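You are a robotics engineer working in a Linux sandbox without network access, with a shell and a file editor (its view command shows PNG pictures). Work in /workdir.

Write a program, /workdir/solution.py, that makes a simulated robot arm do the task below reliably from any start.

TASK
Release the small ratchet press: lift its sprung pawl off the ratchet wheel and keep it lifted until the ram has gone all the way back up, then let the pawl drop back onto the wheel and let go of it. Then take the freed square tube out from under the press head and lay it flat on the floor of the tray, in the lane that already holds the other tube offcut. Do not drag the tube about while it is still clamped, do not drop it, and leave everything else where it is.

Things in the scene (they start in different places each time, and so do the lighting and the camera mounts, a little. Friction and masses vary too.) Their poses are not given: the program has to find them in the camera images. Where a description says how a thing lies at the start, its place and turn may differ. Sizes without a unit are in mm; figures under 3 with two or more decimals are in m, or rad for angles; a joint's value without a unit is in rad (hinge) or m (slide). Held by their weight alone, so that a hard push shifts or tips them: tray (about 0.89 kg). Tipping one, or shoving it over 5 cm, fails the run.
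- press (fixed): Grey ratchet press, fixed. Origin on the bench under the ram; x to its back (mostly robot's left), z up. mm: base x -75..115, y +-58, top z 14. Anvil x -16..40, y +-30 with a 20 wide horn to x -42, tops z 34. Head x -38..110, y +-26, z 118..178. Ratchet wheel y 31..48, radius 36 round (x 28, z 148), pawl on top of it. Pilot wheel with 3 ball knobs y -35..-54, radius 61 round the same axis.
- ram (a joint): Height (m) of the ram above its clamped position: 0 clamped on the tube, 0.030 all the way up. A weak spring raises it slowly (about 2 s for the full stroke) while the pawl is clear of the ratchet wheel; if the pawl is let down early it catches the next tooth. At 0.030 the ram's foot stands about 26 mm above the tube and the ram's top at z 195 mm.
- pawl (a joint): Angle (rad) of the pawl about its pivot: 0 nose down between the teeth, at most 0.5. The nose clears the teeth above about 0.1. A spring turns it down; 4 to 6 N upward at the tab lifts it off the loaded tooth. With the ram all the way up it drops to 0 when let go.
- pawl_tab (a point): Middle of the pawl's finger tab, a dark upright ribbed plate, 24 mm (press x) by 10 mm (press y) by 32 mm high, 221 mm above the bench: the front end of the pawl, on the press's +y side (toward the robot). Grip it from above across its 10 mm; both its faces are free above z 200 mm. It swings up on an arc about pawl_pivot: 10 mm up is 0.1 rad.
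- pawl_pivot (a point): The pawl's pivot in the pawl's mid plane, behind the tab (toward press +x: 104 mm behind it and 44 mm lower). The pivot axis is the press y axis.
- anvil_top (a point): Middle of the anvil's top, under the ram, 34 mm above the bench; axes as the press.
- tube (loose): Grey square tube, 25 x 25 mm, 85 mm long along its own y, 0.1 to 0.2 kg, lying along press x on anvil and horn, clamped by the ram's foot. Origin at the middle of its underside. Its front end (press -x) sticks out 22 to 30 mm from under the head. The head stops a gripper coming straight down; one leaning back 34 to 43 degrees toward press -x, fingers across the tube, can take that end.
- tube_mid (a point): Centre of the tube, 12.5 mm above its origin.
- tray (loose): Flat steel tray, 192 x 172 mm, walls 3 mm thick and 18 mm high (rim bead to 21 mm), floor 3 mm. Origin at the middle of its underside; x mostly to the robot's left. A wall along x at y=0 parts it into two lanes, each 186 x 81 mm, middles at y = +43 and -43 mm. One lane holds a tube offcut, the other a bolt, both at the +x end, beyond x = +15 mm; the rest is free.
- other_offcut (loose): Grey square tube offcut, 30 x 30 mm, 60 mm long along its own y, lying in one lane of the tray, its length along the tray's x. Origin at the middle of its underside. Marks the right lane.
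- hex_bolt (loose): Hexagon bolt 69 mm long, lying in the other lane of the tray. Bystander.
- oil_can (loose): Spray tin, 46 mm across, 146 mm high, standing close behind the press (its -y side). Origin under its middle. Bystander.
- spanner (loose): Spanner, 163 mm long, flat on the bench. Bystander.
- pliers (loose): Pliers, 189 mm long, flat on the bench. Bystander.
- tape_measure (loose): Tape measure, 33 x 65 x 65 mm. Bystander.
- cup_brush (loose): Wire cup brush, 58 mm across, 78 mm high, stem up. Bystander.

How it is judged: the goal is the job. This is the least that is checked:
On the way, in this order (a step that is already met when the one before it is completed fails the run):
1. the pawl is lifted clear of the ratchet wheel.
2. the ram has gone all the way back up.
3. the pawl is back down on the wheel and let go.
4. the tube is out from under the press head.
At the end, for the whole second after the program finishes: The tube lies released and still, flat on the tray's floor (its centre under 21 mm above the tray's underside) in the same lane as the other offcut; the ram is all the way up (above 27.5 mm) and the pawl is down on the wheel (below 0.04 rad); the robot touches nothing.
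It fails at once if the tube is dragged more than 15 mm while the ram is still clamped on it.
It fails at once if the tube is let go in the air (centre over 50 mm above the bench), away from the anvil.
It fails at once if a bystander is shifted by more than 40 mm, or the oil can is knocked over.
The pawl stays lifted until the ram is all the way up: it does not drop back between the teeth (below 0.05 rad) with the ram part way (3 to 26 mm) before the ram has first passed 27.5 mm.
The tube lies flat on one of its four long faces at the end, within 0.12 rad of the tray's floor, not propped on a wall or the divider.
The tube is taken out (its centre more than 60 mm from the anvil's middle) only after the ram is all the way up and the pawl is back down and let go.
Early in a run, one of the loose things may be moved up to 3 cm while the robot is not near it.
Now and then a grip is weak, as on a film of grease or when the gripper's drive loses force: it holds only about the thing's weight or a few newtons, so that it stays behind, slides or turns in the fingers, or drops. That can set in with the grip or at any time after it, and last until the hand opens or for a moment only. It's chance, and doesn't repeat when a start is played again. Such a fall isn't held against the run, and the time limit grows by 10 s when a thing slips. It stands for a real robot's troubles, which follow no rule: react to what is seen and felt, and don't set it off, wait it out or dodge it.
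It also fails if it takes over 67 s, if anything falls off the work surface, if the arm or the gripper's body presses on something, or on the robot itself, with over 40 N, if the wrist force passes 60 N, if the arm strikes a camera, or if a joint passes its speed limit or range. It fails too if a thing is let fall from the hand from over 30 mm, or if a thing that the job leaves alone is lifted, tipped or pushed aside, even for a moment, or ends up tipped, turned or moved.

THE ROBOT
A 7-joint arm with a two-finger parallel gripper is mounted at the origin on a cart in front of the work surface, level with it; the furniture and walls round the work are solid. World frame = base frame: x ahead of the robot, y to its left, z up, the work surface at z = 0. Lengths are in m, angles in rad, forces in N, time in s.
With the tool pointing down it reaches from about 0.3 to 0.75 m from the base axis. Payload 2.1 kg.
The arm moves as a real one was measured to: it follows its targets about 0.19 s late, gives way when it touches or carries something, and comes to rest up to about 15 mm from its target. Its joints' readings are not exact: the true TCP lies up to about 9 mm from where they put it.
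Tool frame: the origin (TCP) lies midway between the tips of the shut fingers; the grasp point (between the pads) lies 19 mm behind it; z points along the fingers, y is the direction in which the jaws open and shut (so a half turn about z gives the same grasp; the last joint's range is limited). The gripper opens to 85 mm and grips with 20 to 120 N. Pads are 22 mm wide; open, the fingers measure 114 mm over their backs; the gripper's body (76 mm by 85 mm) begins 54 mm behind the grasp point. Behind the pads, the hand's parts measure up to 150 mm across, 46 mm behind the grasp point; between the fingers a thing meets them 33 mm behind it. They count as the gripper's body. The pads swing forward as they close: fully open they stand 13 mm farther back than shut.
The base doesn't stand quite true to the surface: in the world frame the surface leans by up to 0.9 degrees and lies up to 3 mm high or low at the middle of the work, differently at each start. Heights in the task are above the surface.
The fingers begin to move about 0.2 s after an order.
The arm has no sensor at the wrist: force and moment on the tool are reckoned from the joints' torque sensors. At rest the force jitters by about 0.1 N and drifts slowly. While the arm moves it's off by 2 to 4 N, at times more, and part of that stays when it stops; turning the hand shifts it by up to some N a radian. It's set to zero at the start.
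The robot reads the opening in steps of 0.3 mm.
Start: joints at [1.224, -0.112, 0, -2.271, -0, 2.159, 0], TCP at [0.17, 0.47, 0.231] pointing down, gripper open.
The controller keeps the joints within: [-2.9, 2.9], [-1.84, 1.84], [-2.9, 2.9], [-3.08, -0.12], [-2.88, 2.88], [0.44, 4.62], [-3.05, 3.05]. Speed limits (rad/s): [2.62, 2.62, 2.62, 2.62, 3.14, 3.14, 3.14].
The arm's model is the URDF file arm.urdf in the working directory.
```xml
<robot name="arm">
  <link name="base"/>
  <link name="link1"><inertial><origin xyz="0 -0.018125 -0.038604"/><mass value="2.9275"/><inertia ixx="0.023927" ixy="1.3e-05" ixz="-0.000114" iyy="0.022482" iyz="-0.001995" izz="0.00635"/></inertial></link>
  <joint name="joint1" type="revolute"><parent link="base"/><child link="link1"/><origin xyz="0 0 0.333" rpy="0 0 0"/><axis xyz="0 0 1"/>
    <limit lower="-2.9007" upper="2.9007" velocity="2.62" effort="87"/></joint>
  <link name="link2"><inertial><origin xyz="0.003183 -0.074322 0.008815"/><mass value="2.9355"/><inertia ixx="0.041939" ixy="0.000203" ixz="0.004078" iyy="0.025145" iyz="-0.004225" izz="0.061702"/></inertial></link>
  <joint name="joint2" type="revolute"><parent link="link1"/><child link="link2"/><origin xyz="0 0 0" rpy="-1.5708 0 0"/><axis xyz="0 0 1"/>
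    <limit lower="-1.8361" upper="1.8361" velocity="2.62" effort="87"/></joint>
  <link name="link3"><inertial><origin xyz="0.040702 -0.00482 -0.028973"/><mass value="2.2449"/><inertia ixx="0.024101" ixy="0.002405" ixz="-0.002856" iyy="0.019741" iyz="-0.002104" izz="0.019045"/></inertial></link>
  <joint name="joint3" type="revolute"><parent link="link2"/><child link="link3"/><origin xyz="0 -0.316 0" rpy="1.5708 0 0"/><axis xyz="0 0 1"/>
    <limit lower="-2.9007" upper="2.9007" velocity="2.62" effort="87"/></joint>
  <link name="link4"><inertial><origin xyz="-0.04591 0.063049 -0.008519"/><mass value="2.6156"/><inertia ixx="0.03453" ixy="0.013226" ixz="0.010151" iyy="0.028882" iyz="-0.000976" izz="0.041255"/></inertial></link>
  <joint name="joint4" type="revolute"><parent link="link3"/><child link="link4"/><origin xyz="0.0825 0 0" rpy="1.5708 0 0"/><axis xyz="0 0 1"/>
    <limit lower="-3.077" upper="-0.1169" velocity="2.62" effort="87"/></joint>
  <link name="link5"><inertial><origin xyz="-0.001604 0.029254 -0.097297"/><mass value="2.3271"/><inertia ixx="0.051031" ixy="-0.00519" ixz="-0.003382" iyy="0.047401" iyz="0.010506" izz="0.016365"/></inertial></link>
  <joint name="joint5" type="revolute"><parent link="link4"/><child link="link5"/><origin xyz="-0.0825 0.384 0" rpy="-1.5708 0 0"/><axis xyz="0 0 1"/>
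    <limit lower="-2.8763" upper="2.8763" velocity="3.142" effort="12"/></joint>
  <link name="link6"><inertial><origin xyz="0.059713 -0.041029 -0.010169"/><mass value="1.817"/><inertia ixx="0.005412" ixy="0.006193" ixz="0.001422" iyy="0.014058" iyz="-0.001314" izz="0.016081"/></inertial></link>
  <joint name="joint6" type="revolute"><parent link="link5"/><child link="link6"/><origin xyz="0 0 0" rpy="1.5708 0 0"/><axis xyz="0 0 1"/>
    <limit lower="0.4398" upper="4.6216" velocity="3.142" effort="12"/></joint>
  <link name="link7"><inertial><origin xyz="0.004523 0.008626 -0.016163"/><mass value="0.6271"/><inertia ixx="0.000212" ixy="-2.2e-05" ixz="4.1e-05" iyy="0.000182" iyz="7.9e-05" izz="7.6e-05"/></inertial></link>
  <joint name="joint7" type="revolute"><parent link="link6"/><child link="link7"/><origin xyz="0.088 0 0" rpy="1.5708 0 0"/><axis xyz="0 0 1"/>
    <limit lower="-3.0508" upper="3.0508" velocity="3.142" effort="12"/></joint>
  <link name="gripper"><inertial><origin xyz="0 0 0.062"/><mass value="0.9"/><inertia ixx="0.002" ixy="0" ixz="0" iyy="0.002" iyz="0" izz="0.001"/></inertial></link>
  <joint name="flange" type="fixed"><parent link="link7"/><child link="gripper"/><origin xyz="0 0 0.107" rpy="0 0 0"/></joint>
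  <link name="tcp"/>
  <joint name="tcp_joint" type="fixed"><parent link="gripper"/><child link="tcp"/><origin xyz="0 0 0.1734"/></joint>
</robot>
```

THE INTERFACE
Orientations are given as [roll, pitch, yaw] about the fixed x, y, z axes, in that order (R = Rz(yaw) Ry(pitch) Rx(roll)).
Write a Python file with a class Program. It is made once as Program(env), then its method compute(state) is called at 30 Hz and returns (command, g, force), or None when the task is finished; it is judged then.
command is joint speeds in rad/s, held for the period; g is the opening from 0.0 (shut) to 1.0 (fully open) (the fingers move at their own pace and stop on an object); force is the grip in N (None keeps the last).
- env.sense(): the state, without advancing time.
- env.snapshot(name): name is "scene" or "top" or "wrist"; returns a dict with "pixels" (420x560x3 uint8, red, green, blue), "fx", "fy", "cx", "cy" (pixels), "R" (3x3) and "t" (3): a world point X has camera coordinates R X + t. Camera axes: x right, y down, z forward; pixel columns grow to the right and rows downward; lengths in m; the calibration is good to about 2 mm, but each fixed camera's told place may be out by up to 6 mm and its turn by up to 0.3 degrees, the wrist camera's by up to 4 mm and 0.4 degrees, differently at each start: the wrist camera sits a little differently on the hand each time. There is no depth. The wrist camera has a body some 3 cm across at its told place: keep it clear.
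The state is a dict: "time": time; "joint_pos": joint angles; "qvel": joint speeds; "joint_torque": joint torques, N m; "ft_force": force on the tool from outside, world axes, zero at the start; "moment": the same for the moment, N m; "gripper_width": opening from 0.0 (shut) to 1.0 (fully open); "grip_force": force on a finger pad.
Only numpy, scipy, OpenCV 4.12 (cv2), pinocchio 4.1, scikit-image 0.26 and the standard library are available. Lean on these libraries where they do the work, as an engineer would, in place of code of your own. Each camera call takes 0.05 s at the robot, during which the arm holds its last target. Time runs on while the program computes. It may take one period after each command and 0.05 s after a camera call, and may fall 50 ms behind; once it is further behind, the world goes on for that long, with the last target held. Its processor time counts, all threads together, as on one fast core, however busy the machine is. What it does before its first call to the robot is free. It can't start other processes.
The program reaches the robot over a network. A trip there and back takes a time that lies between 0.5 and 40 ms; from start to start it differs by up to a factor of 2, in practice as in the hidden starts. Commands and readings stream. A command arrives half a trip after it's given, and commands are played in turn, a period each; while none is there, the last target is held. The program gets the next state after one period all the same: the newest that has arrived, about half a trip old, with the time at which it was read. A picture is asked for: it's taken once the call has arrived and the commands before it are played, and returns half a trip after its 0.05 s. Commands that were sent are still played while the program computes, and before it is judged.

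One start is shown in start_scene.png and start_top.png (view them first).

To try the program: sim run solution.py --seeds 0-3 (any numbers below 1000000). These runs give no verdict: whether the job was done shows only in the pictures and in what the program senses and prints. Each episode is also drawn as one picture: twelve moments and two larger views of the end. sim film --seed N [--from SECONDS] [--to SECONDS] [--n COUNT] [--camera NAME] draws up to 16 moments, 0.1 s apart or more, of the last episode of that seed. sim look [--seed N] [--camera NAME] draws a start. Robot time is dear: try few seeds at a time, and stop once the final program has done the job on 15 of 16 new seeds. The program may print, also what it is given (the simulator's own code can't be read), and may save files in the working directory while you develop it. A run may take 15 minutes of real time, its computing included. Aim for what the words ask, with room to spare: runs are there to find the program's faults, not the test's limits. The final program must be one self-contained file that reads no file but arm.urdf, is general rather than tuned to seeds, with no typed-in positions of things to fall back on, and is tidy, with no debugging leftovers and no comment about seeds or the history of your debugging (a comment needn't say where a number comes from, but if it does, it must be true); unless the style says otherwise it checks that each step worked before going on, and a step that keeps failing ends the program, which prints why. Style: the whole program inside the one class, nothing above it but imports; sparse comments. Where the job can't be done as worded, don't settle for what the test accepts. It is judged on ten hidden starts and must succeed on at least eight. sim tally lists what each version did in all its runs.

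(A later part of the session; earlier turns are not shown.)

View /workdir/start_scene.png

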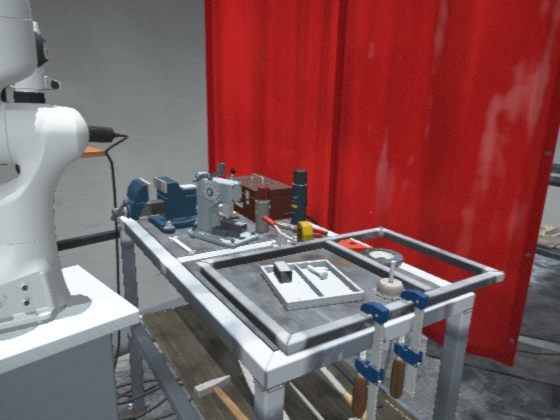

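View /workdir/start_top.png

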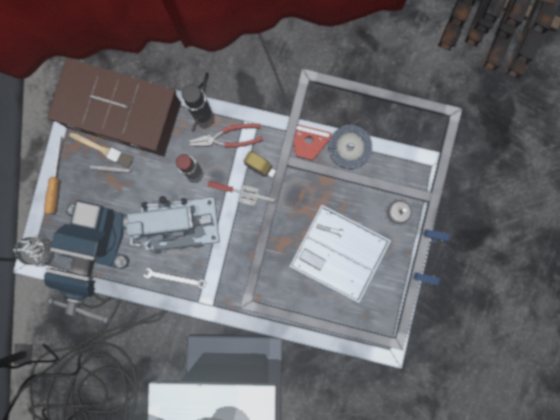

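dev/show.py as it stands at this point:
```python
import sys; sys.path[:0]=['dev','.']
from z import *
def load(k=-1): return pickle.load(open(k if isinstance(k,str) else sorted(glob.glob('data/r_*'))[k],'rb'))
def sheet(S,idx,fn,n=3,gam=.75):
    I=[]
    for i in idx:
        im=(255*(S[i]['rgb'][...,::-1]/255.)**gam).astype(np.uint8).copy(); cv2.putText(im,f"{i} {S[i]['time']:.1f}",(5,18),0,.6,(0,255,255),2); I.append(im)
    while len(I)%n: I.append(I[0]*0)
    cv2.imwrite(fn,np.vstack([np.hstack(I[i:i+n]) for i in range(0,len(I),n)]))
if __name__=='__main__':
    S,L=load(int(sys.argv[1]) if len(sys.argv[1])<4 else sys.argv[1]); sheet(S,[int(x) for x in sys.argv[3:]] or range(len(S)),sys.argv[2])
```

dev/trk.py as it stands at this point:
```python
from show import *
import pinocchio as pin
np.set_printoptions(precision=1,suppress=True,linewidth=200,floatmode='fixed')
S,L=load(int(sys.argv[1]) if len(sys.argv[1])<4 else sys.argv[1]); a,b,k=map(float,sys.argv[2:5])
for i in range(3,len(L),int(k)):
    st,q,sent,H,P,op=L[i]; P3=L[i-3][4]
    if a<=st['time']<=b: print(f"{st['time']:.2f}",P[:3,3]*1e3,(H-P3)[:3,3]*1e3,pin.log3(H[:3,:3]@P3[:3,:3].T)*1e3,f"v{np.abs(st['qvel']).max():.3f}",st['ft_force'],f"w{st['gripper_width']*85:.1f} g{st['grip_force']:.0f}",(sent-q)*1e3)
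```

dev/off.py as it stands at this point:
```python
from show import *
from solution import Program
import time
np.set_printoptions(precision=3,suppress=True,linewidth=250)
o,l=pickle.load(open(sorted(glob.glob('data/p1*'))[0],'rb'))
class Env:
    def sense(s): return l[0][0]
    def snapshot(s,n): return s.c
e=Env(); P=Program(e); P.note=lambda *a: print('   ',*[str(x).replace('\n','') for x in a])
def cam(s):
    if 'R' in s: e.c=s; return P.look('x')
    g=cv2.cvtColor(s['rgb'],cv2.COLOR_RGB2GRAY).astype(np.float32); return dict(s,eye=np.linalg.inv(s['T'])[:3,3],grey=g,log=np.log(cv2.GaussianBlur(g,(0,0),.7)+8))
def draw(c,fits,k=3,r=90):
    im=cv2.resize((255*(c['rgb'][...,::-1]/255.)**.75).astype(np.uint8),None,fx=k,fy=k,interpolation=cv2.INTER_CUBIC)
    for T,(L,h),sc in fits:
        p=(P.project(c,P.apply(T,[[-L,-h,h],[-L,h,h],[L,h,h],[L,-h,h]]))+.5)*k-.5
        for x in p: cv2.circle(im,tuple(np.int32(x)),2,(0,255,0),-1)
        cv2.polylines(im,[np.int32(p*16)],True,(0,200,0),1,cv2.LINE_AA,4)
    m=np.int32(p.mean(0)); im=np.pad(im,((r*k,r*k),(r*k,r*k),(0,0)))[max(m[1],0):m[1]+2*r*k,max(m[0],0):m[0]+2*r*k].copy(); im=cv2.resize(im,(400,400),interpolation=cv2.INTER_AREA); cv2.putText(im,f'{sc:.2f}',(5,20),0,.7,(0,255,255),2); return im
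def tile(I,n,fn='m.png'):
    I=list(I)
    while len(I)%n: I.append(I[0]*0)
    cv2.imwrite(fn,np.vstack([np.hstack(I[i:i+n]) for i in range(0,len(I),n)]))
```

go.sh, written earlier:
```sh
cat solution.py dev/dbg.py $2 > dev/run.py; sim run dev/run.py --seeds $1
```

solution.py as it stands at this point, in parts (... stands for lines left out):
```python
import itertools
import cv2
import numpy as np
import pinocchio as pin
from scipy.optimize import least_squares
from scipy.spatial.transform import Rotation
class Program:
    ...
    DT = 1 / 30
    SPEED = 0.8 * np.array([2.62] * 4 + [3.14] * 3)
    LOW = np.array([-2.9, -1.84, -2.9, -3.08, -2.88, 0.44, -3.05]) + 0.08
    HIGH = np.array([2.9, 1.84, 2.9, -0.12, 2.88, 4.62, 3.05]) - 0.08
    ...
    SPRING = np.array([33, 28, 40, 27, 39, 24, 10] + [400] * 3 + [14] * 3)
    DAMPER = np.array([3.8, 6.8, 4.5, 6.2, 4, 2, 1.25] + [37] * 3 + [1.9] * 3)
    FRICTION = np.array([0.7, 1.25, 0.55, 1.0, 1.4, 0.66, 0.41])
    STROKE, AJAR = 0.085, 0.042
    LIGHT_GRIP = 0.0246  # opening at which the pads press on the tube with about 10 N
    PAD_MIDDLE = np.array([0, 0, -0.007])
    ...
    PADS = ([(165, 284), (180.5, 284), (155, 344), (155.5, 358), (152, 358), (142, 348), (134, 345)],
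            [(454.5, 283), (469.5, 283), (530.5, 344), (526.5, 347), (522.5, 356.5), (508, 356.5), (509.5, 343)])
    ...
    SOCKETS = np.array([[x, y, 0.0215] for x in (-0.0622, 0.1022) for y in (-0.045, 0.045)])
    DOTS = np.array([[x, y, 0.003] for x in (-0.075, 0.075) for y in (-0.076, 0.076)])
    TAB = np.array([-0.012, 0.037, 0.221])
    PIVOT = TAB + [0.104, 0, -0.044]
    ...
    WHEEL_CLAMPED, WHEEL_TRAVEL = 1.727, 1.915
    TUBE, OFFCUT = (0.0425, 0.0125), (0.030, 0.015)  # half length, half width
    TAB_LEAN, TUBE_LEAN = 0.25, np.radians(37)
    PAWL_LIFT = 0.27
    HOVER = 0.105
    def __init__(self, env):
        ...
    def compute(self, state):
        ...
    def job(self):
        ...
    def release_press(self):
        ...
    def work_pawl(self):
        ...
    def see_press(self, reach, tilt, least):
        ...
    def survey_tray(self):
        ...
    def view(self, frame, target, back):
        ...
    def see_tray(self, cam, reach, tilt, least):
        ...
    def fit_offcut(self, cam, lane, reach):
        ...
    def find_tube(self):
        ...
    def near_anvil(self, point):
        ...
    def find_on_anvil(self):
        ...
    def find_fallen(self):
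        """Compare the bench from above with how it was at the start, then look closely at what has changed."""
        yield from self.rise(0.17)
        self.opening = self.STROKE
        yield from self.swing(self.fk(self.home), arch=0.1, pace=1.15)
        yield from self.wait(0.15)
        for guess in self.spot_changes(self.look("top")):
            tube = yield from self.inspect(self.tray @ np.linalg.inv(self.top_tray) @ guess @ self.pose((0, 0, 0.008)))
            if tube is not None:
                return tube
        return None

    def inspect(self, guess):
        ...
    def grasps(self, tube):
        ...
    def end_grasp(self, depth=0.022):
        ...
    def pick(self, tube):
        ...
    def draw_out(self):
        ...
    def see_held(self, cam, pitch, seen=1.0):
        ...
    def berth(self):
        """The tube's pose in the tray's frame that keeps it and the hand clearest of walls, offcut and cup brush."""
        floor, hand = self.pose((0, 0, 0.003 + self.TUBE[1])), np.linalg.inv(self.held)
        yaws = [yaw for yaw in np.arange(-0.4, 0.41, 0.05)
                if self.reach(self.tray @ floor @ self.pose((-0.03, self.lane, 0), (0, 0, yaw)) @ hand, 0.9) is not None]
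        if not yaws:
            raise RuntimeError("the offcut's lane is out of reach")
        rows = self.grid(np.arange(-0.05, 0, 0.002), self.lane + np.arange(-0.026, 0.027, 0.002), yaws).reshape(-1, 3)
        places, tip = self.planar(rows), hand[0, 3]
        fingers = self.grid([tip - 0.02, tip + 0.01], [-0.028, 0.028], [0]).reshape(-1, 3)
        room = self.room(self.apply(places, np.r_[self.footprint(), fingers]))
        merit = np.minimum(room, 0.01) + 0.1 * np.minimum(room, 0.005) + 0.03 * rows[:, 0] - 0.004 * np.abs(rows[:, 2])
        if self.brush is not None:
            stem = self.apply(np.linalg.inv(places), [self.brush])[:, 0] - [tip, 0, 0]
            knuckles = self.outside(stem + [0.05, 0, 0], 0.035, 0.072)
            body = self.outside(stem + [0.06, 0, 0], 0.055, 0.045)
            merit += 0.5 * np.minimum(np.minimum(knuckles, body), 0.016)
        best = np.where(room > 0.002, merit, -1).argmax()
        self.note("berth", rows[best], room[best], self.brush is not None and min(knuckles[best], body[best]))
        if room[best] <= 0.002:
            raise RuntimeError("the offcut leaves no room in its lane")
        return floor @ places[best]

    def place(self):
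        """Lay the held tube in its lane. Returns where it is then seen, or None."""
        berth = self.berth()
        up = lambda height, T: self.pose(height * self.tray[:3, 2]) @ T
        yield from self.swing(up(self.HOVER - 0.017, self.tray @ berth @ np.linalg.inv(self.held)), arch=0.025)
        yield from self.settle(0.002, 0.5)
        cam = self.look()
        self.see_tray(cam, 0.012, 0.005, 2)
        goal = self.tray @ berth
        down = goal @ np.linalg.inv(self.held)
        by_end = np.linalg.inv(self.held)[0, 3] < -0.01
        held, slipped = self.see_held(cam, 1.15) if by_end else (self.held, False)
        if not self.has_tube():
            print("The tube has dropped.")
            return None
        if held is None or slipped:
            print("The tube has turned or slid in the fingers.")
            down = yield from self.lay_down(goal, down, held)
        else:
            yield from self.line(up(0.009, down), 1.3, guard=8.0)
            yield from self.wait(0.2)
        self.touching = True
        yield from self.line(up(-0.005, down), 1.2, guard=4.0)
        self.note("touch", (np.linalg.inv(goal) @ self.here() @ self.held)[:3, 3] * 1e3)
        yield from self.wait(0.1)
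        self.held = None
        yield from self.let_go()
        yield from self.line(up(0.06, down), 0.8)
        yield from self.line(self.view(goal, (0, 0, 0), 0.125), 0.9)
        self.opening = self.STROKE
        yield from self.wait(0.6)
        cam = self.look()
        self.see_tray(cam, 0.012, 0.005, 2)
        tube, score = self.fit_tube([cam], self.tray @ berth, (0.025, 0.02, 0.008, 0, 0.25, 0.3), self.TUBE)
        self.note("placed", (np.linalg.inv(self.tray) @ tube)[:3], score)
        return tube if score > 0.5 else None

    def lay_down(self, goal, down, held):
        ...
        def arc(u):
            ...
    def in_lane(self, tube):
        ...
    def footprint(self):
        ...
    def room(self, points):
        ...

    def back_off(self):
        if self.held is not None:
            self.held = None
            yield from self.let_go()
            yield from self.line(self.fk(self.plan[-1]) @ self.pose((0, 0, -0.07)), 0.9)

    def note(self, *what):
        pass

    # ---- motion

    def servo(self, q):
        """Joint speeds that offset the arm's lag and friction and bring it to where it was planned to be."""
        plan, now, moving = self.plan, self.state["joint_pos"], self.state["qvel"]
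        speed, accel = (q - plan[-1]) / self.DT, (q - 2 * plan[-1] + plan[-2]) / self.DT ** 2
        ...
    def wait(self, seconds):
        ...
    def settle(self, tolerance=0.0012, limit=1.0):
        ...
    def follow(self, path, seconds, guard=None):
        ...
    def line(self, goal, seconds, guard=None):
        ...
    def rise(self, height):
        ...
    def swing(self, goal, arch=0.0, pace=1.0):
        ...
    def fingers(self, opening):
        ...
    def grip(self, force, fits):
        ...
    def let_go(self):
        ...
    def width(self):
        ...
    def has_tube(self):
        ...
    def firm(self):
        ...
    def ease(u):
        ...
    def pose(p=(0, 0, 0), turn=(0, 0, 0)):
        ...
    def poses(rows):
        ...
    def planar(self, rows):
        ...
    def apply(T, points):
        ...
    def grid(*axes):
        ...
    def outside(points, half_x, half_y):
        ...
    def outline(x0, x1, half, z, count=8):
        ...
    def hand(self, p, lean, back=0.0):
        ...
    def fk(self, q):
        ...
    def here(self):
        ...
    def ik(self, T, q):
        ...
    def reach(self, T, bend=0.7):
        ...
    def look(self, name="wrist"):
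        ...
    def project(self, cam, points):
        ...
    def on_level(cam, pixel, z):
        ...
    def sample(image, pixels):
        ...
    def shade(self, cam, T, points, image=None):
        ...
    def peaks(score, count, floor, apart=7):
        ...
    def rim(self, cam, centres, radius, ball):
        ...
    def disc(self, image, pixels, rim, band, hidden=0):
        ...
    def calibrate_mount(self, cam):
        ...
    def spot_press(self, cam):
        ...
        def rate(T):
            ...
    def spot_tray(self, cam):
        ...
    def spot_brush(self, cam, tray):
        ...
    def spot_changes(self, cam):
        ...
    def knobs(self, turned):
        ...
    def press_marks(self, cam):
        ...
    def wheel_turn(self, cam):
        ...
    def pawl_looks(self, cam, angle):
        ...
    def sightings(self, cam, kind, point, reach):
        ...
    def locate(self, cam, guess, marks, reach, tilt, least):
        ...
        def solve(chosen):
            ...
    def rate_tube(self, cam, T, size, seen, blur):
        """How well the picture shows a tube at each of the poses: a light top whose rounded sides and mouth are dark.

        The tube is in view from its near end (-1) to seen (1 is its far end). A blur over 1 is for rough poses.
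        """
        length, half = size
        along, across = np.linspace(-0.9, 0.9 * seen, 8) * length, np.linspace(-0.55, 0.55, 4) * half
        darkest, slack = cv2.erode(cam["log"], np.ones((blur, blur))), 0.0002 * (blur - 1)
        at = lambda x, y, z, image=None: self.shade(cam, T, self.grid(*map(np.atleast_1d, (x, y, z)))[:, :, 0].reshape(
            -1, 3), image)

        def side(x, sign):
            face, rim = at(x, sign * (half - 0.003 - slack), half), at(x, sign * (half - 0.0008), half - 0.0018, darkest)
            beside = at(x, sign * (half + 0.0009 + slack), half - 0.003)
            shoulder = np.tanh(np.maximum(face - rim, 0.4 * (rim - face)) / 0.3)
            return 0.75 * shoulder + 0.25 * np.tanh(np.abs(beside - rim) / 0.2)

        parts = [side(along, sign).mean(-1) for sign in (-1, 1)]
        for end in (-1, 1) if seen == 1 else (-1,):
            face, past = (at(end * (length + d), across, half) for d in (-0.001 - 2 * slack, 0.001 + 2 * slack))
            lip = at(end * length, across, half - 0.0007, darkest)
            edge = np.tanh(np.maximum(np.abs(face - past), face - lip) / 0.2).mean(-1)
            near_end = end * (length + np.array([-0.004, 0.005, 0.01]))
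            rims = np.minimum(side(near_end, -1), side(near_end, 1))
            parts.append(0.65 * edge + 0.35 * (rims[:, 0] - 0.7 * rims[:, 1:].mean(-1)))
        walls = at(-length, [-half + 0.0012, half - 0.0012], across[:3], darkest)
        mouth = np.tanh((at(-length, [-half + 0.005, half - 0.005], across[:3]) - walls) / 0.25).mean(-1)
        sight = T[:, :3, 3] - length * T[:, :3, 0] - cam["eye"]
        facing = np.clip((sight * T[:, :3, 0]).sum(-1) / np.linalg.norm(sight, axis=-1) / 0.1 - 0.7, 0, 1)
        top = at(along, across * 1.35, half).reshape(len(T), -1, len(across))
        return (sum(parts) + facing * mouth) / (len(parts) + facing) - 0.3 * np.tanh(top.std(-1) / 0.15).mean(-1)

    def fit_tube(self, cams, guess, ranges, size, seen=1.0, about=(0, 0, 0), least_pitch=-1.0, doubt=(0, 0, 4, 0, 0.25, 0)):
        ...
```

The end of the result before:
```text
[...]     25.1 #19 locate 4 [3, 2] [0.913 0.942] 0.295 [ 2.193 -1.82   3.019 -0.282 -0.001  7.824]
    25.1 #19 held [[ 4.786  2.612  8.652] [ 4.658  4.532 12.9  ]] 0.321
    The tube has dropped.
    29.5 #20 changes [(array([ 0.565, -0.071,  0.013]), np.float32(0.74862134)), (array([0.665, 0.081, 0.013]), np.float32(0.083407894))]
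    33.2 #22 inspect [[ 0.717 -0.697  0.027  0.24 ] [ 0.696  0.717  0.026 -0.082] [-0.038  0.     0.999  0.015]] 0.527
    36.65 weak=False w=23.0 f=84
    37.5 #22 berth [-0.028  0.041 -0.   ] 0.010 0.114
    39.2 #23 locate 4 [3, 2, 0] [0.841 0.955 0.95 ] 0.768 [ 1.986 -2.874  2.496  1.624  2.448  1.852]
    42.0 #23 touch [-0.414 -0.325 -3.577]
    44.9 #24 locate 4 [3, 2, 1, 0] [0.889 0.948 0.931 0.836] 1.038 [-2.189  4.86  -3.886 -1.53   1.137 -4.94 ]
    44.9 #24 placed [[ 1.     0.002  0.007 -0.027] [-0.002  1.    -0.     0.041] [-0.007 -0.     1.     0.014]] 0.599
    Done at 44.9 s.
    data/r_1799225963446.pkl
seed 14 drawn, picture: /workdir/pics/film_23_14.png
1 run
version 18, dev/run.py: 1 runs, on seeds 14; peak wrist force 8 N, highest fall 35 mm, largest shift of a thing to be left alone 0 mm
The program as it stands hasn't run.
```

```bash
cd /workdir && python3 dev/show.py -1 m.png 20 21 22 23 24; python3 dev/trk.py -1 34 43 9 | cut -c1-120
```

View /workdir/m.png

```text
34.28 [572.3 -87.8  58.5] [-0.9 -0.7  2.6] [ 1.5 -0.0 -0.0] v0.145 [-0.0  1.5 -0.9] w46.1 g0 [  1.6   6.1  -3.4  18.5 -2
34.58 [572.3 -87.8  58.4] [-0.1 -0.1  0.6] [ 1.3 -0.4 -0.1] v0.009 [ 0.7  0.7 -0.2] w46.1 g0 [  6.5  15.2  -5.3  15.8 -2
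34.88 [571.9 -87.4  51.5] [0.5 0.1 0.8] [ 0.6 -1.1  0.2] v0.051 [1.2 0.7 0.3] w46.1 g0 [10.2 20.2 -9.4  2.3  8.0 28.6 -1
35.18 [570.7 -86.2  32.4] [ 1.0 -0.4  2.1] [-1.2  0.6  0.7] v0.135 [0.1 1.0 0.3] w46.1 g0 [  7.6  19.3  -6.6  -3.0  18.2
35.48 [569.6 -85.0  14.2] [-0.1 -0.9  1.4] [-3.8  1.9  1.2] v0.124 [-0.0  0.4 -0.0] w46.1 g0 [  7.2   8.5  -6.5  -4.1  3
35.78 [569.3 -84.6   8.7] [ 0.1 -0.3  0.5] [-1.5  1.0 -2.8] v0.028 [ 0.1  0.6 -0.6] w46.1 g0 [  2.8  -6.6  -3.3 -12.8  3
36.08 [569.3 -84.6   8.7] [-0.1 -0.1  0.0] [-0.4  0.9 -0.1] v0.001 [-0.4  0.7 -0.2] w46.1 g0 [  3.6  -8.0  -3.9 -14.0  2
36.38 [569.3 -84.6   8.7] [-0.1 -0.1  0.0] [-0.4  0.9 -0.1] v0.001 [-0.3  0.9 -0.3] w29.2 g0 [  3.8  -8.0  -3.9 -14.0  2
36.68 [569.3 -84.6   9.8] [-0.2 -0.1  0.4] [-0.4  0.0 -0.5] v0.001 [-0.9  0.4  1.9] w23.0 g84 [  0.5 -34.7  -1.8 -16.8  
36.98 [569.3 -84.6  46.9] [ 1.1  0.2 -8.8] [ 0.7 -2.2  0.5] v0.271 [ 0.4  1.5 -3.4] w23.0 g84 [ -8.8 -86.5   5.5 -34.6 -
37.28 [569.3 -84.6  97.6] [ 0.5  1.6 -6.6] [ 4.4 -0.8  2.3] v0.351 [-0.9 -0.3 -1.2] w23.0 g84 [-15.1 -18.0  11.1   3.2 -
37.58 [569.1 -85.5 105.2] [-2.1  0.3 -2.4] [1.1 1.7 0.4] v0.016 [-0.5  0.6 -1.6] w23.0 g84 [-24.6 -21.8  11.1   7.8 -20.
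37.88 [ 557.2 -124.2  115.1] [ 1.9  4.4 -0.7] [-2.5  0.0 11.7] v0.277 [ 1.5  2.4 -2.0] w23.0 g84 [-68.6 -59.6  12.2 -35.
38.18 [ 515.0 -217.0  128.7] [ 5.7  7.9 -1.3] [-4.9  1.0 28.3] v0.653 [ 1.3  2.3 -1.7] w23.0 g84 [-79.1 -44.8  17.9 -55.
38.48 [ 455.1 -302.1  115.2] [6.0 8.5 1.6] [-0.1  4.6 30.5] v0.638 [ 0.1  0.5 -0.9] w23.0 g84 [-48.8 -13.3  21.6 -34.8  
38.78 [ 423.7 -335.6  102.8] [2.7 5.0 2.0] [-0.5  1.1 15.5] v0.248 [-0.4 -0.4 -3.8] w23.0 g84 [-13.2  -8.1  19.7 -11.5  
39.08 [ 422.2 -337.0  102.2] [0.2 2.4 0.6] [0.2 1.2 4.8] v0.019 [-0.1  0.5 -2.1] w23.0 g84 [-21.0   7.8  16.8  14.9  21.
39.45 [ 422.4 -337.0   98.9] [-1.0  0.3  0.5] [-0.3  0.8  0.1] v0.024 [ 0.2  0.7 -1.0] w23.0 g84 [ -6.2  29.8   6.3  23.
39.75 [ 423.6 -337.0   76.7] [-0.3 -0.5  3.0] [-0.7 -0.3 -5.0] v0.167 [ 1.0 -0.2 -0.7] w23.0 g84 [  2.2  35.1  -0.4  12.
40.05 [ 425.2 -337.1   45.0] [ 0.3 -0.0  3.8] [-0.3 -0.5 -1.5] v0.233 [-0.5  0.8 -1.1] w23.0 g84 [  1.6  35.8  -1.0  29.
40.35 [ 426.1 -337.2   27.3] [-0.0 -0.1  1.9] [ 0.0 -0.1 -1.0] v0.127 [ 0.2  1.6 -1.0] w23.0 g84 [ -0.1  12.3  -0.5  20.
40.65 [ 426.2 -337.2   26.0] [ 0.0 -0.2  0.3] [-0.4  0.1 -0.6] v0.002 [ 0.8  1.5 -1.0] w23.0 g84 [ -2.2   2.8   1.1   6.
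40.95 [ 426.2 -337.2   25.2] [-0.0 -0.2  0.5] [-0.3  0.1 -0.5] v0.005 [ 0.9  1.7 -1.1] w23.0 g84 [ -0.7  14.8   0.5  14.
41.25 [ 426.2 -337.3   20.4] [-0.3 -0.0  0.4] [ 0.2 -0.2 -0.3] v0.037 [ 0.9  1.4 -1.4] w23.0 g84 [  0.7  21.6  -0.5  24.
41.55 [ 426.3 -337.5   14.4] [ 0.0 -0.0  0.7] [ 0.3 -0.3 -0.1] v0.049 [ 0.8  1.6 -1.8] w23.0 g84 [ -0.5  16.3   0.4  20.
41.85 [ 426.3 -337.5   12.0] [ 0.3 -0.4  1.3] [-1.1 -0.7 -0.3] v0.009 [ 0.5  1.0 -1.1] w23.0 g84 [ -1.0  10.1   0.9  10.
42.15 [ 426.3 -337.5   12.0] [ 0.3 -0.4  1.4] [-1.1 -0.7 -0.4] v0.002 [0.2 1.4 0.8] w23.0 g84 [ -1.3   9.8   1.1   9.3  
42.45 [ 426.3 -337.5   12.0] [ 0.2 -0.3  1.1] [-0.7 -0.4 -0.3] v0.001 [ 0.4  1.3 -0.5] w42.0 g0 [ -1.4   9.2   1.1   9.3
42.75 [ 426.2 -337.3   18.7] [ 0.3 -0.4  0.1] [-0.9 -0.6 -0.3] v0.008 [ 0.4  1.4 -0.9] w42.0 g0 [-11.8 -62.8   7.8 -23.7
```

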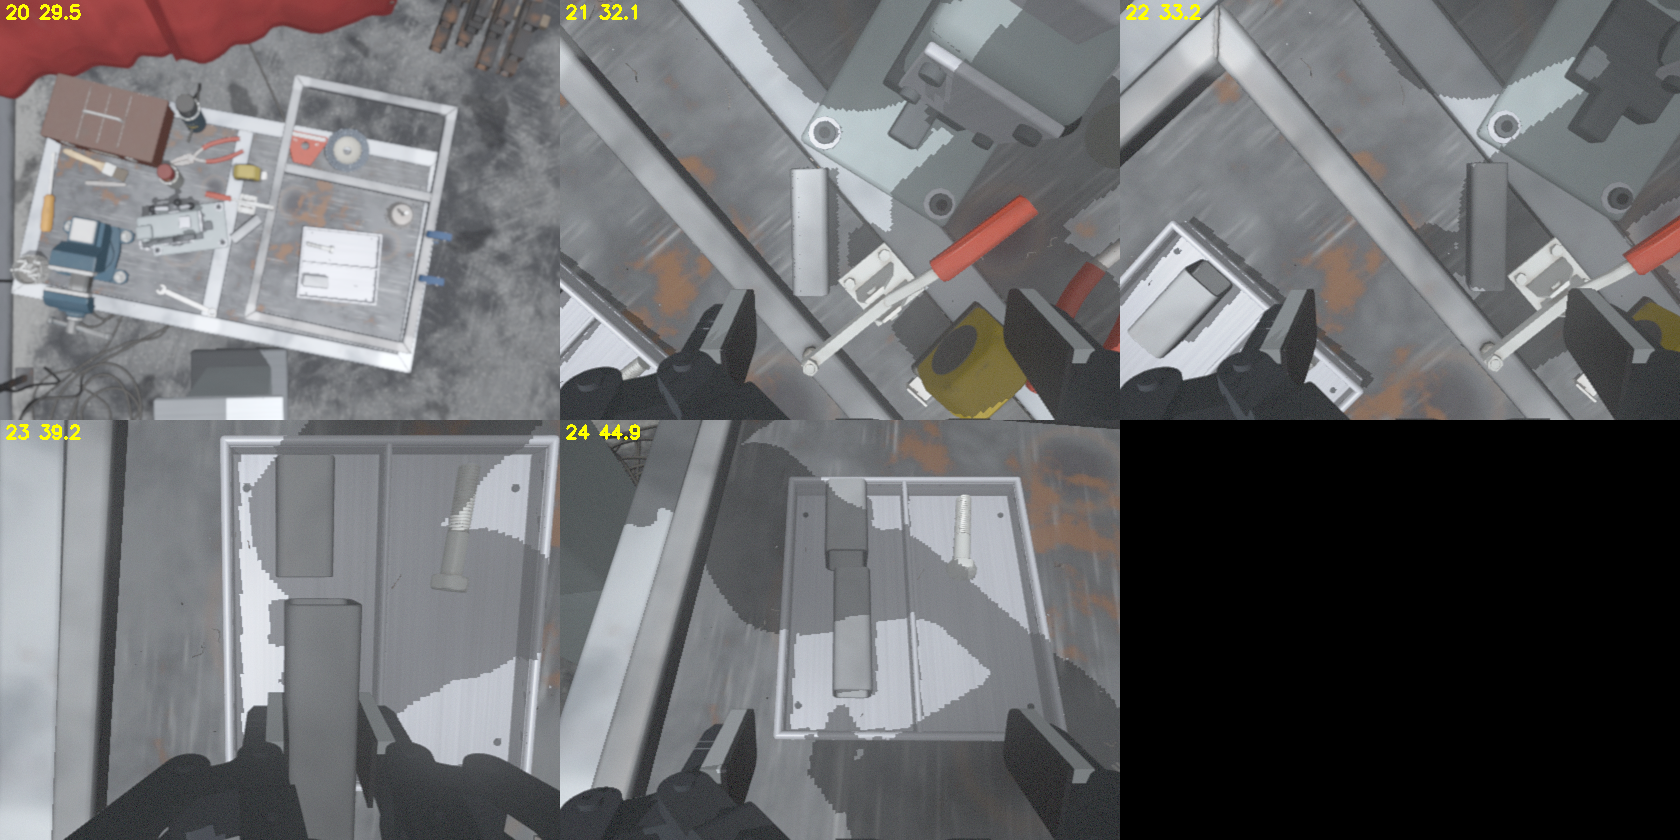

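```bash
cd /workdir && cat > dev/t10.py <<'E'
from off import *
P.note=lambda *a:None
I=[];seen=set()
for f in sorted(glob.glob('data/r_*')):
    S,L=load(f); T=[s for s in S if s['name']=='top']
    if len(T)<2: continue
    key=tuple(np.round(T[0]['T'][:3,3],5))
    if key in seen: continue
    seen.add(key)
    a,b=T[0]['rgb'].astype(int),T[1]['rgb'].astype(int)
    d=np.clip(128+2*(b-a),0,255).astype(np.uint8)[60:390,60:500,::-1].copy(); cv2.putText(d,str(len(I)),(5,20),0,.7,(0,255,255),2); I.append(d)
    t0,t1=P.spot_tray(cam(T[0])),P.spot_tray(cam(T[1])); print(len(I)-1,None if t1 is None else (t1-t0)[:2,3]*1e3)
tile(I,4,'m.png')
E
python3 dev/t10.py
```

View /workdir/m.png

```text
0 [ -6. -21.]
1 [0. 0.]
2 [0. 0.]
3 [0. 0.]
4 [0. 0.]
5 [0. 0.]
6 [0. 0.]
7 [0. 0.]
8 [0. 0.]
9 [0. 0.]
10 [0. 0.]
11 [0. 0.]
12 [0. 0.]
13 [0. 0.]
```

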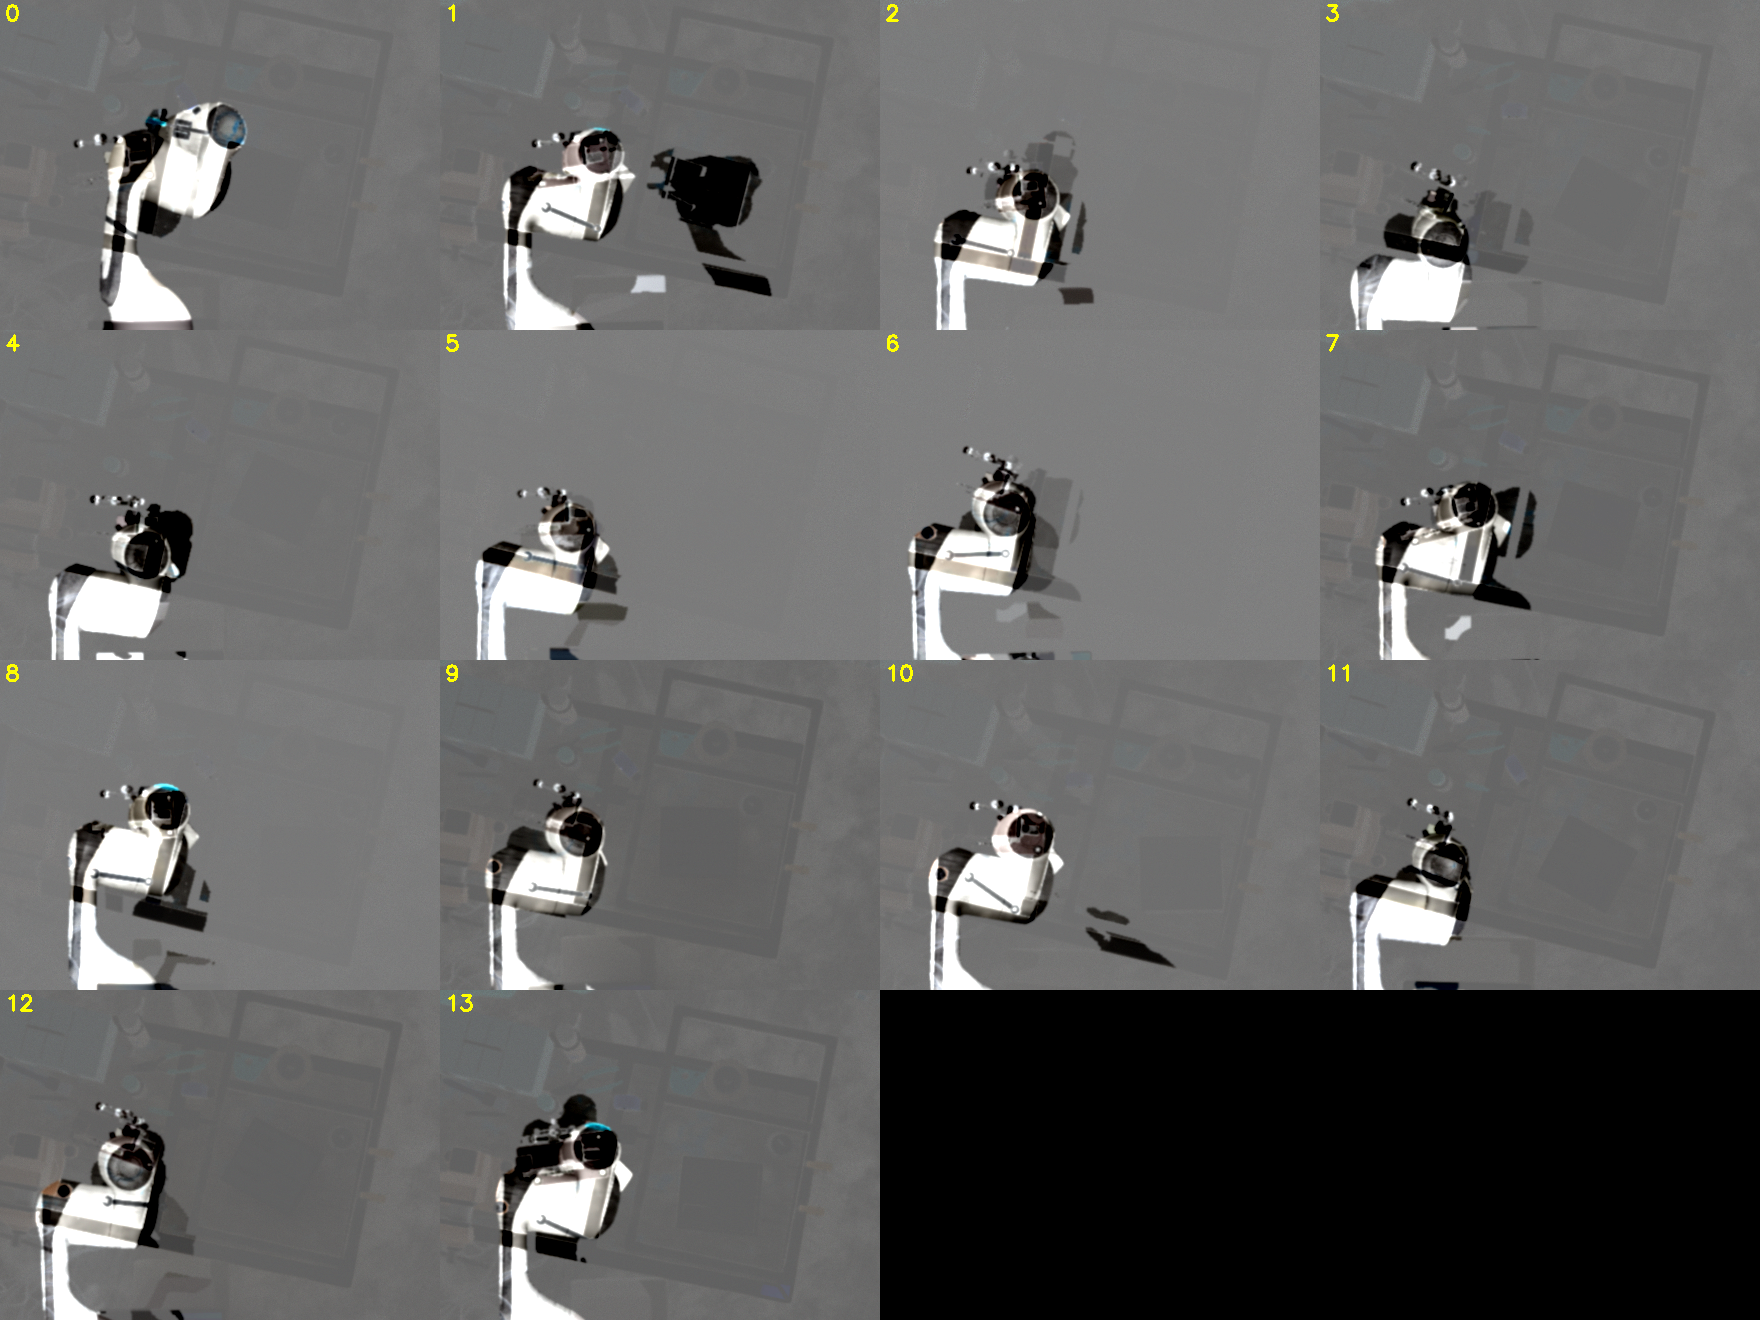

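```bash
cd /workdir && python3 - <<'E'
exec(open('dev/ed.py').read())
rep("""        self.see_tray(cam, 0.012, 0.005, 2)
        goal =""","""        if not self.see_tray(cam, 0.012, 0.005, 2):
            self.see_tray(cam, 0.04, 0.005, 3)
        goal =""")
rep("self.line(up(-0.005, down), 1.2, guard=4.0)","self.line(up(-0.008, down), 1.4, guard=4.0)")
save()
E
cat > dev/e4.py <<'E'

    def work_pawl(s):
        g=Base.work_pawl(s); n=0; first=not hasattr(s,'did'); s.did=1
        while True:
            try: q=next(g)
            except StopIteration as e: return e.value
            n+=1
            if first and n==34: s.opening=0.014
            if first and n==46: s.opening=0
            yield q
E
bash dev/go.sh 54 dev/e4.py | grep -v locate; sim tally | tail -2
```

```text
seed 54: ran (36.64 s, 0.54 s of it while the program computed)
  peaks (forces smoothed over 0.04 s; joint_speed as a share of its limit): {'wrist_N': 6.78, 'joint_speed': 0.48}
  printed:
    0.0 #0 press 1.859
    0.0 #0 tray 0.916
    8.3 #8 turns [0.868 1.176 1.252 1.248 1.252] 61.719
    10.1 #9 pawl 0.010 1.176 0.931 False
    The ram is not all the way up.
    14.0 #13 turns [1.876 1.952 1.948 1.952] 64.014
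    17.2 #14 pawl -0.000 1.916 0.941 True
    17.2 #15 tray 0.925
    17.2 #15 brush 0.860
    19.4 #16 offcut [0.052 0.04  0.018] 0.683 0.302 brush [-0.116 -0.151  0.02 ]
    22.6 #18 anvil [[ 1.    -0.021  0.    -0.017] [ 0.021  1.    -0.     0.003] [ 0.    -0.     1.     0.047]] 0.782
    25.9 #19 held [[ 1.218  0.097  0.376] [ 1.165 -0.559 -1.946]] 0.795
    26.9 #20 held [[-0.495  0.147 -1.313] [-0.607 -0.8    2.935]] 0.781
    28.0 #20 berth [-0.032  0.041 -0.   ] 0.010 0.120
    29.5 #21 held [[ 1.449 -0.22   0.028] [ 1.407 -0.824 -2.569]] 0.717
    32.2 #21 guard 0.786 [-0.471 -0.624 -0.342 -0.587 -0.507 -0.509 -0.261 -0.309 -0.319 -0.444 -0.64  -0.464 -0.577 -0.81  -0.728 -1.102 -1.047 -0.856 -0.609 -0.68  -0.75  -0.765 -0.541 -0.905 -1.029 -1.103 -1.294  5.453 -0.479  
    32.2 #21 touch [ 0.028 -1.126 -1.528]
    35.2 #22 placed [[ 1.     0.005 -0.024 -0.03 ] [-0.005  1.     0.     0.038] [ 0.024  0.     1.     0.01 ]] 0.813
    Done at 35.2 s.
    data/r_1799226185444.pkl
seed 54 drawn, picture: /workdir/pics/film_24_54.png
1 run
version 19, dev/run.py: 1 runs, on seeds 54; peak wrist force 7 N, highest fall 0 mm, largest shift of a thing to be left alone 0 mm
The program as it stands hasn't run.
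```

```bash
cd /workdir && cp solution.py dev/solution_notes.py && python3 - <<'E'
import re
exec(open('dev/ed.py').read())
rep("    def note(self, *what):\n        pass\n\n","")
s=re.sub(r"^ *self\.note\(.*\n","",s,flags=re.M)
save()
E
grep -n "note" solution.py; awk 'length>120{print FILENAME":"FNR": "$0}' solution.py; python3 -m pyflakes solution.py 2>&1 | head; for m in $(grep -oP "def \K\w+" solution.py); do c=$(grep -c "\b$m\b" solution.py); [ $c -lt 2 ] && echo unused $m; done; for m in $(grep -oP "^    [A-Z_, ]+(?= =)" solution.py | tr ',' ' '); do c=$(grep -c "\b$m\b" solution.py); [ $c -lt 2 ] && echo unused $m; done; wc -l solution.py
```

```text
solution.py:325:                 if self.reach(self.tray @ floor @ self.pose((-0.03, self.lane, 0), (0, 0, yaw)) @ hand, 0.9) is not None]
solution.py:859:             face, rim = at(x, sign * (half - 0.003 - slack), half), at(x, sign * (half - 0.0008), half - 0.0018, darkest)
solution.py:879:     def fit_tube(self, cams, guess, ranges, size, seen=1.0, about=(0, 0, 0), least_pitch=-1.0, doubt=(0, 0, 4, 0, 0.25, 0)):
unused __init__
unused compute
895 solution.py
```

```bash
cd /workdir && cat > dev/strip.py <<'E'
import re
s=open('dev/solution_notes.py').read()
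s=s.replace("    def note(self, *what):\n        pass\n\n","")
s=re.sub(r"^ *self\.note\(.*\n","",s,flags=re.M)
open('solution.py','w').write(s)
E
cp dev/solution_notes.py solution.py && python3 - <<'E'
exec(open('dev/ed.py').read())
between("        yaws = [yaw for yaw in np.arange(-0.4","        if not yaws","""        middle = lambda yaw: self.tray @ floor @ self.pose((-0.03, self.lane, 0), (0, 0, yaw))
        yaws = [yaw for yaw in np.arange(-0.4, 0.41, 0.05) if self.reach(middle(yaw) @ hand, 0.9) is not None]
""")
rep("""            face, rim = at(x, sign * (half - 0.003 - slack), half), at(x, sign * (half - 0.0008), half - 0.0018, darkest)
""","""            face = at(x, sign * (half - 0.003 - slack), half)
            rim = at(x, sign * (half - 0.0008), half - 0.0018, darkest)
""")
rep("least_pitch=-1.0, doubt=","least_pitch=-1.0,\n                 doubt=")
between("        at = lambda x, y, z, image=None","        def side(","""
        def at(x, y, z, image=None):
            return self.shade(cam, T, self.grid(x, y, z).reshape(-1, 3), image)

""")
rep("""        for guess in self.spot_changes(self.look("top")):
            tube = yield from self.inspect(self.tray @ np.linalg.inv(self.top_tray) @ guess @ self.pose((0, 0, 0.008)))
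""","""        top_to_wrist = self.tray @ np.linalg.inv(self.top_tray)
        for guess in self.spot_changes(self.look("top")):
            tube = yield from self.inspect(top_to_wrist @ guess @ self.pose((0, 0, 0.008)))
""")
save()
E
cp solution.py dev/solution_notes.py; python3 dev/strip.py; awk 'length>120' solution.py; sim run solution.py --seeds 100-103
```

```text
seed 100: ran (32.07 s, 0.5 s of it while the program computed)
  peaks (forces smoothed over 0.04 s; joint_speed as a share of its limit): {'wrist_N': 9.05, 'joint_speed': 0.5}
  printed:
    Done at 30.7 s.
seed 101: ran (32.48 s, 0.52 s of it while the program computed)
  peaks (forces smoothed over 0.04 s; joint_speed as a share of its limit): {'wrist_N': 7.9, 'joint_speed': 0.46}
  printed:
    Done at 31.1 s.
seed 102: ran (32.18 s, 0.47 s of it while the program computed)
  peaks (forces smoothed over 0.04 s; joint_speed as a share of its limit): {'wrist_N': 7.98, 'joint_speed': 0.59}
  printed:
    Done at 30.8 s.
seed 103: ran (31.57 s, 0.48 s of it while the program computed)
  peaks (forces smoothed over 0.04 s; joint_speed as a share of its limit): {'wrist_N': 8.29, 'joint_speed': 0.48}
  printed:
    Done at 30.1 s.
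seed 100 drawn, picture: /workdir/pics/film_28_100.png
seed 101 drawn, picture: /workdir/pics/film_28_101.png
seed 102 drawn, picture: /workdir/pics/film_28_102.png
seed 103 drawn, picture: /workdir/pics/film_28_103.png
4 run
```

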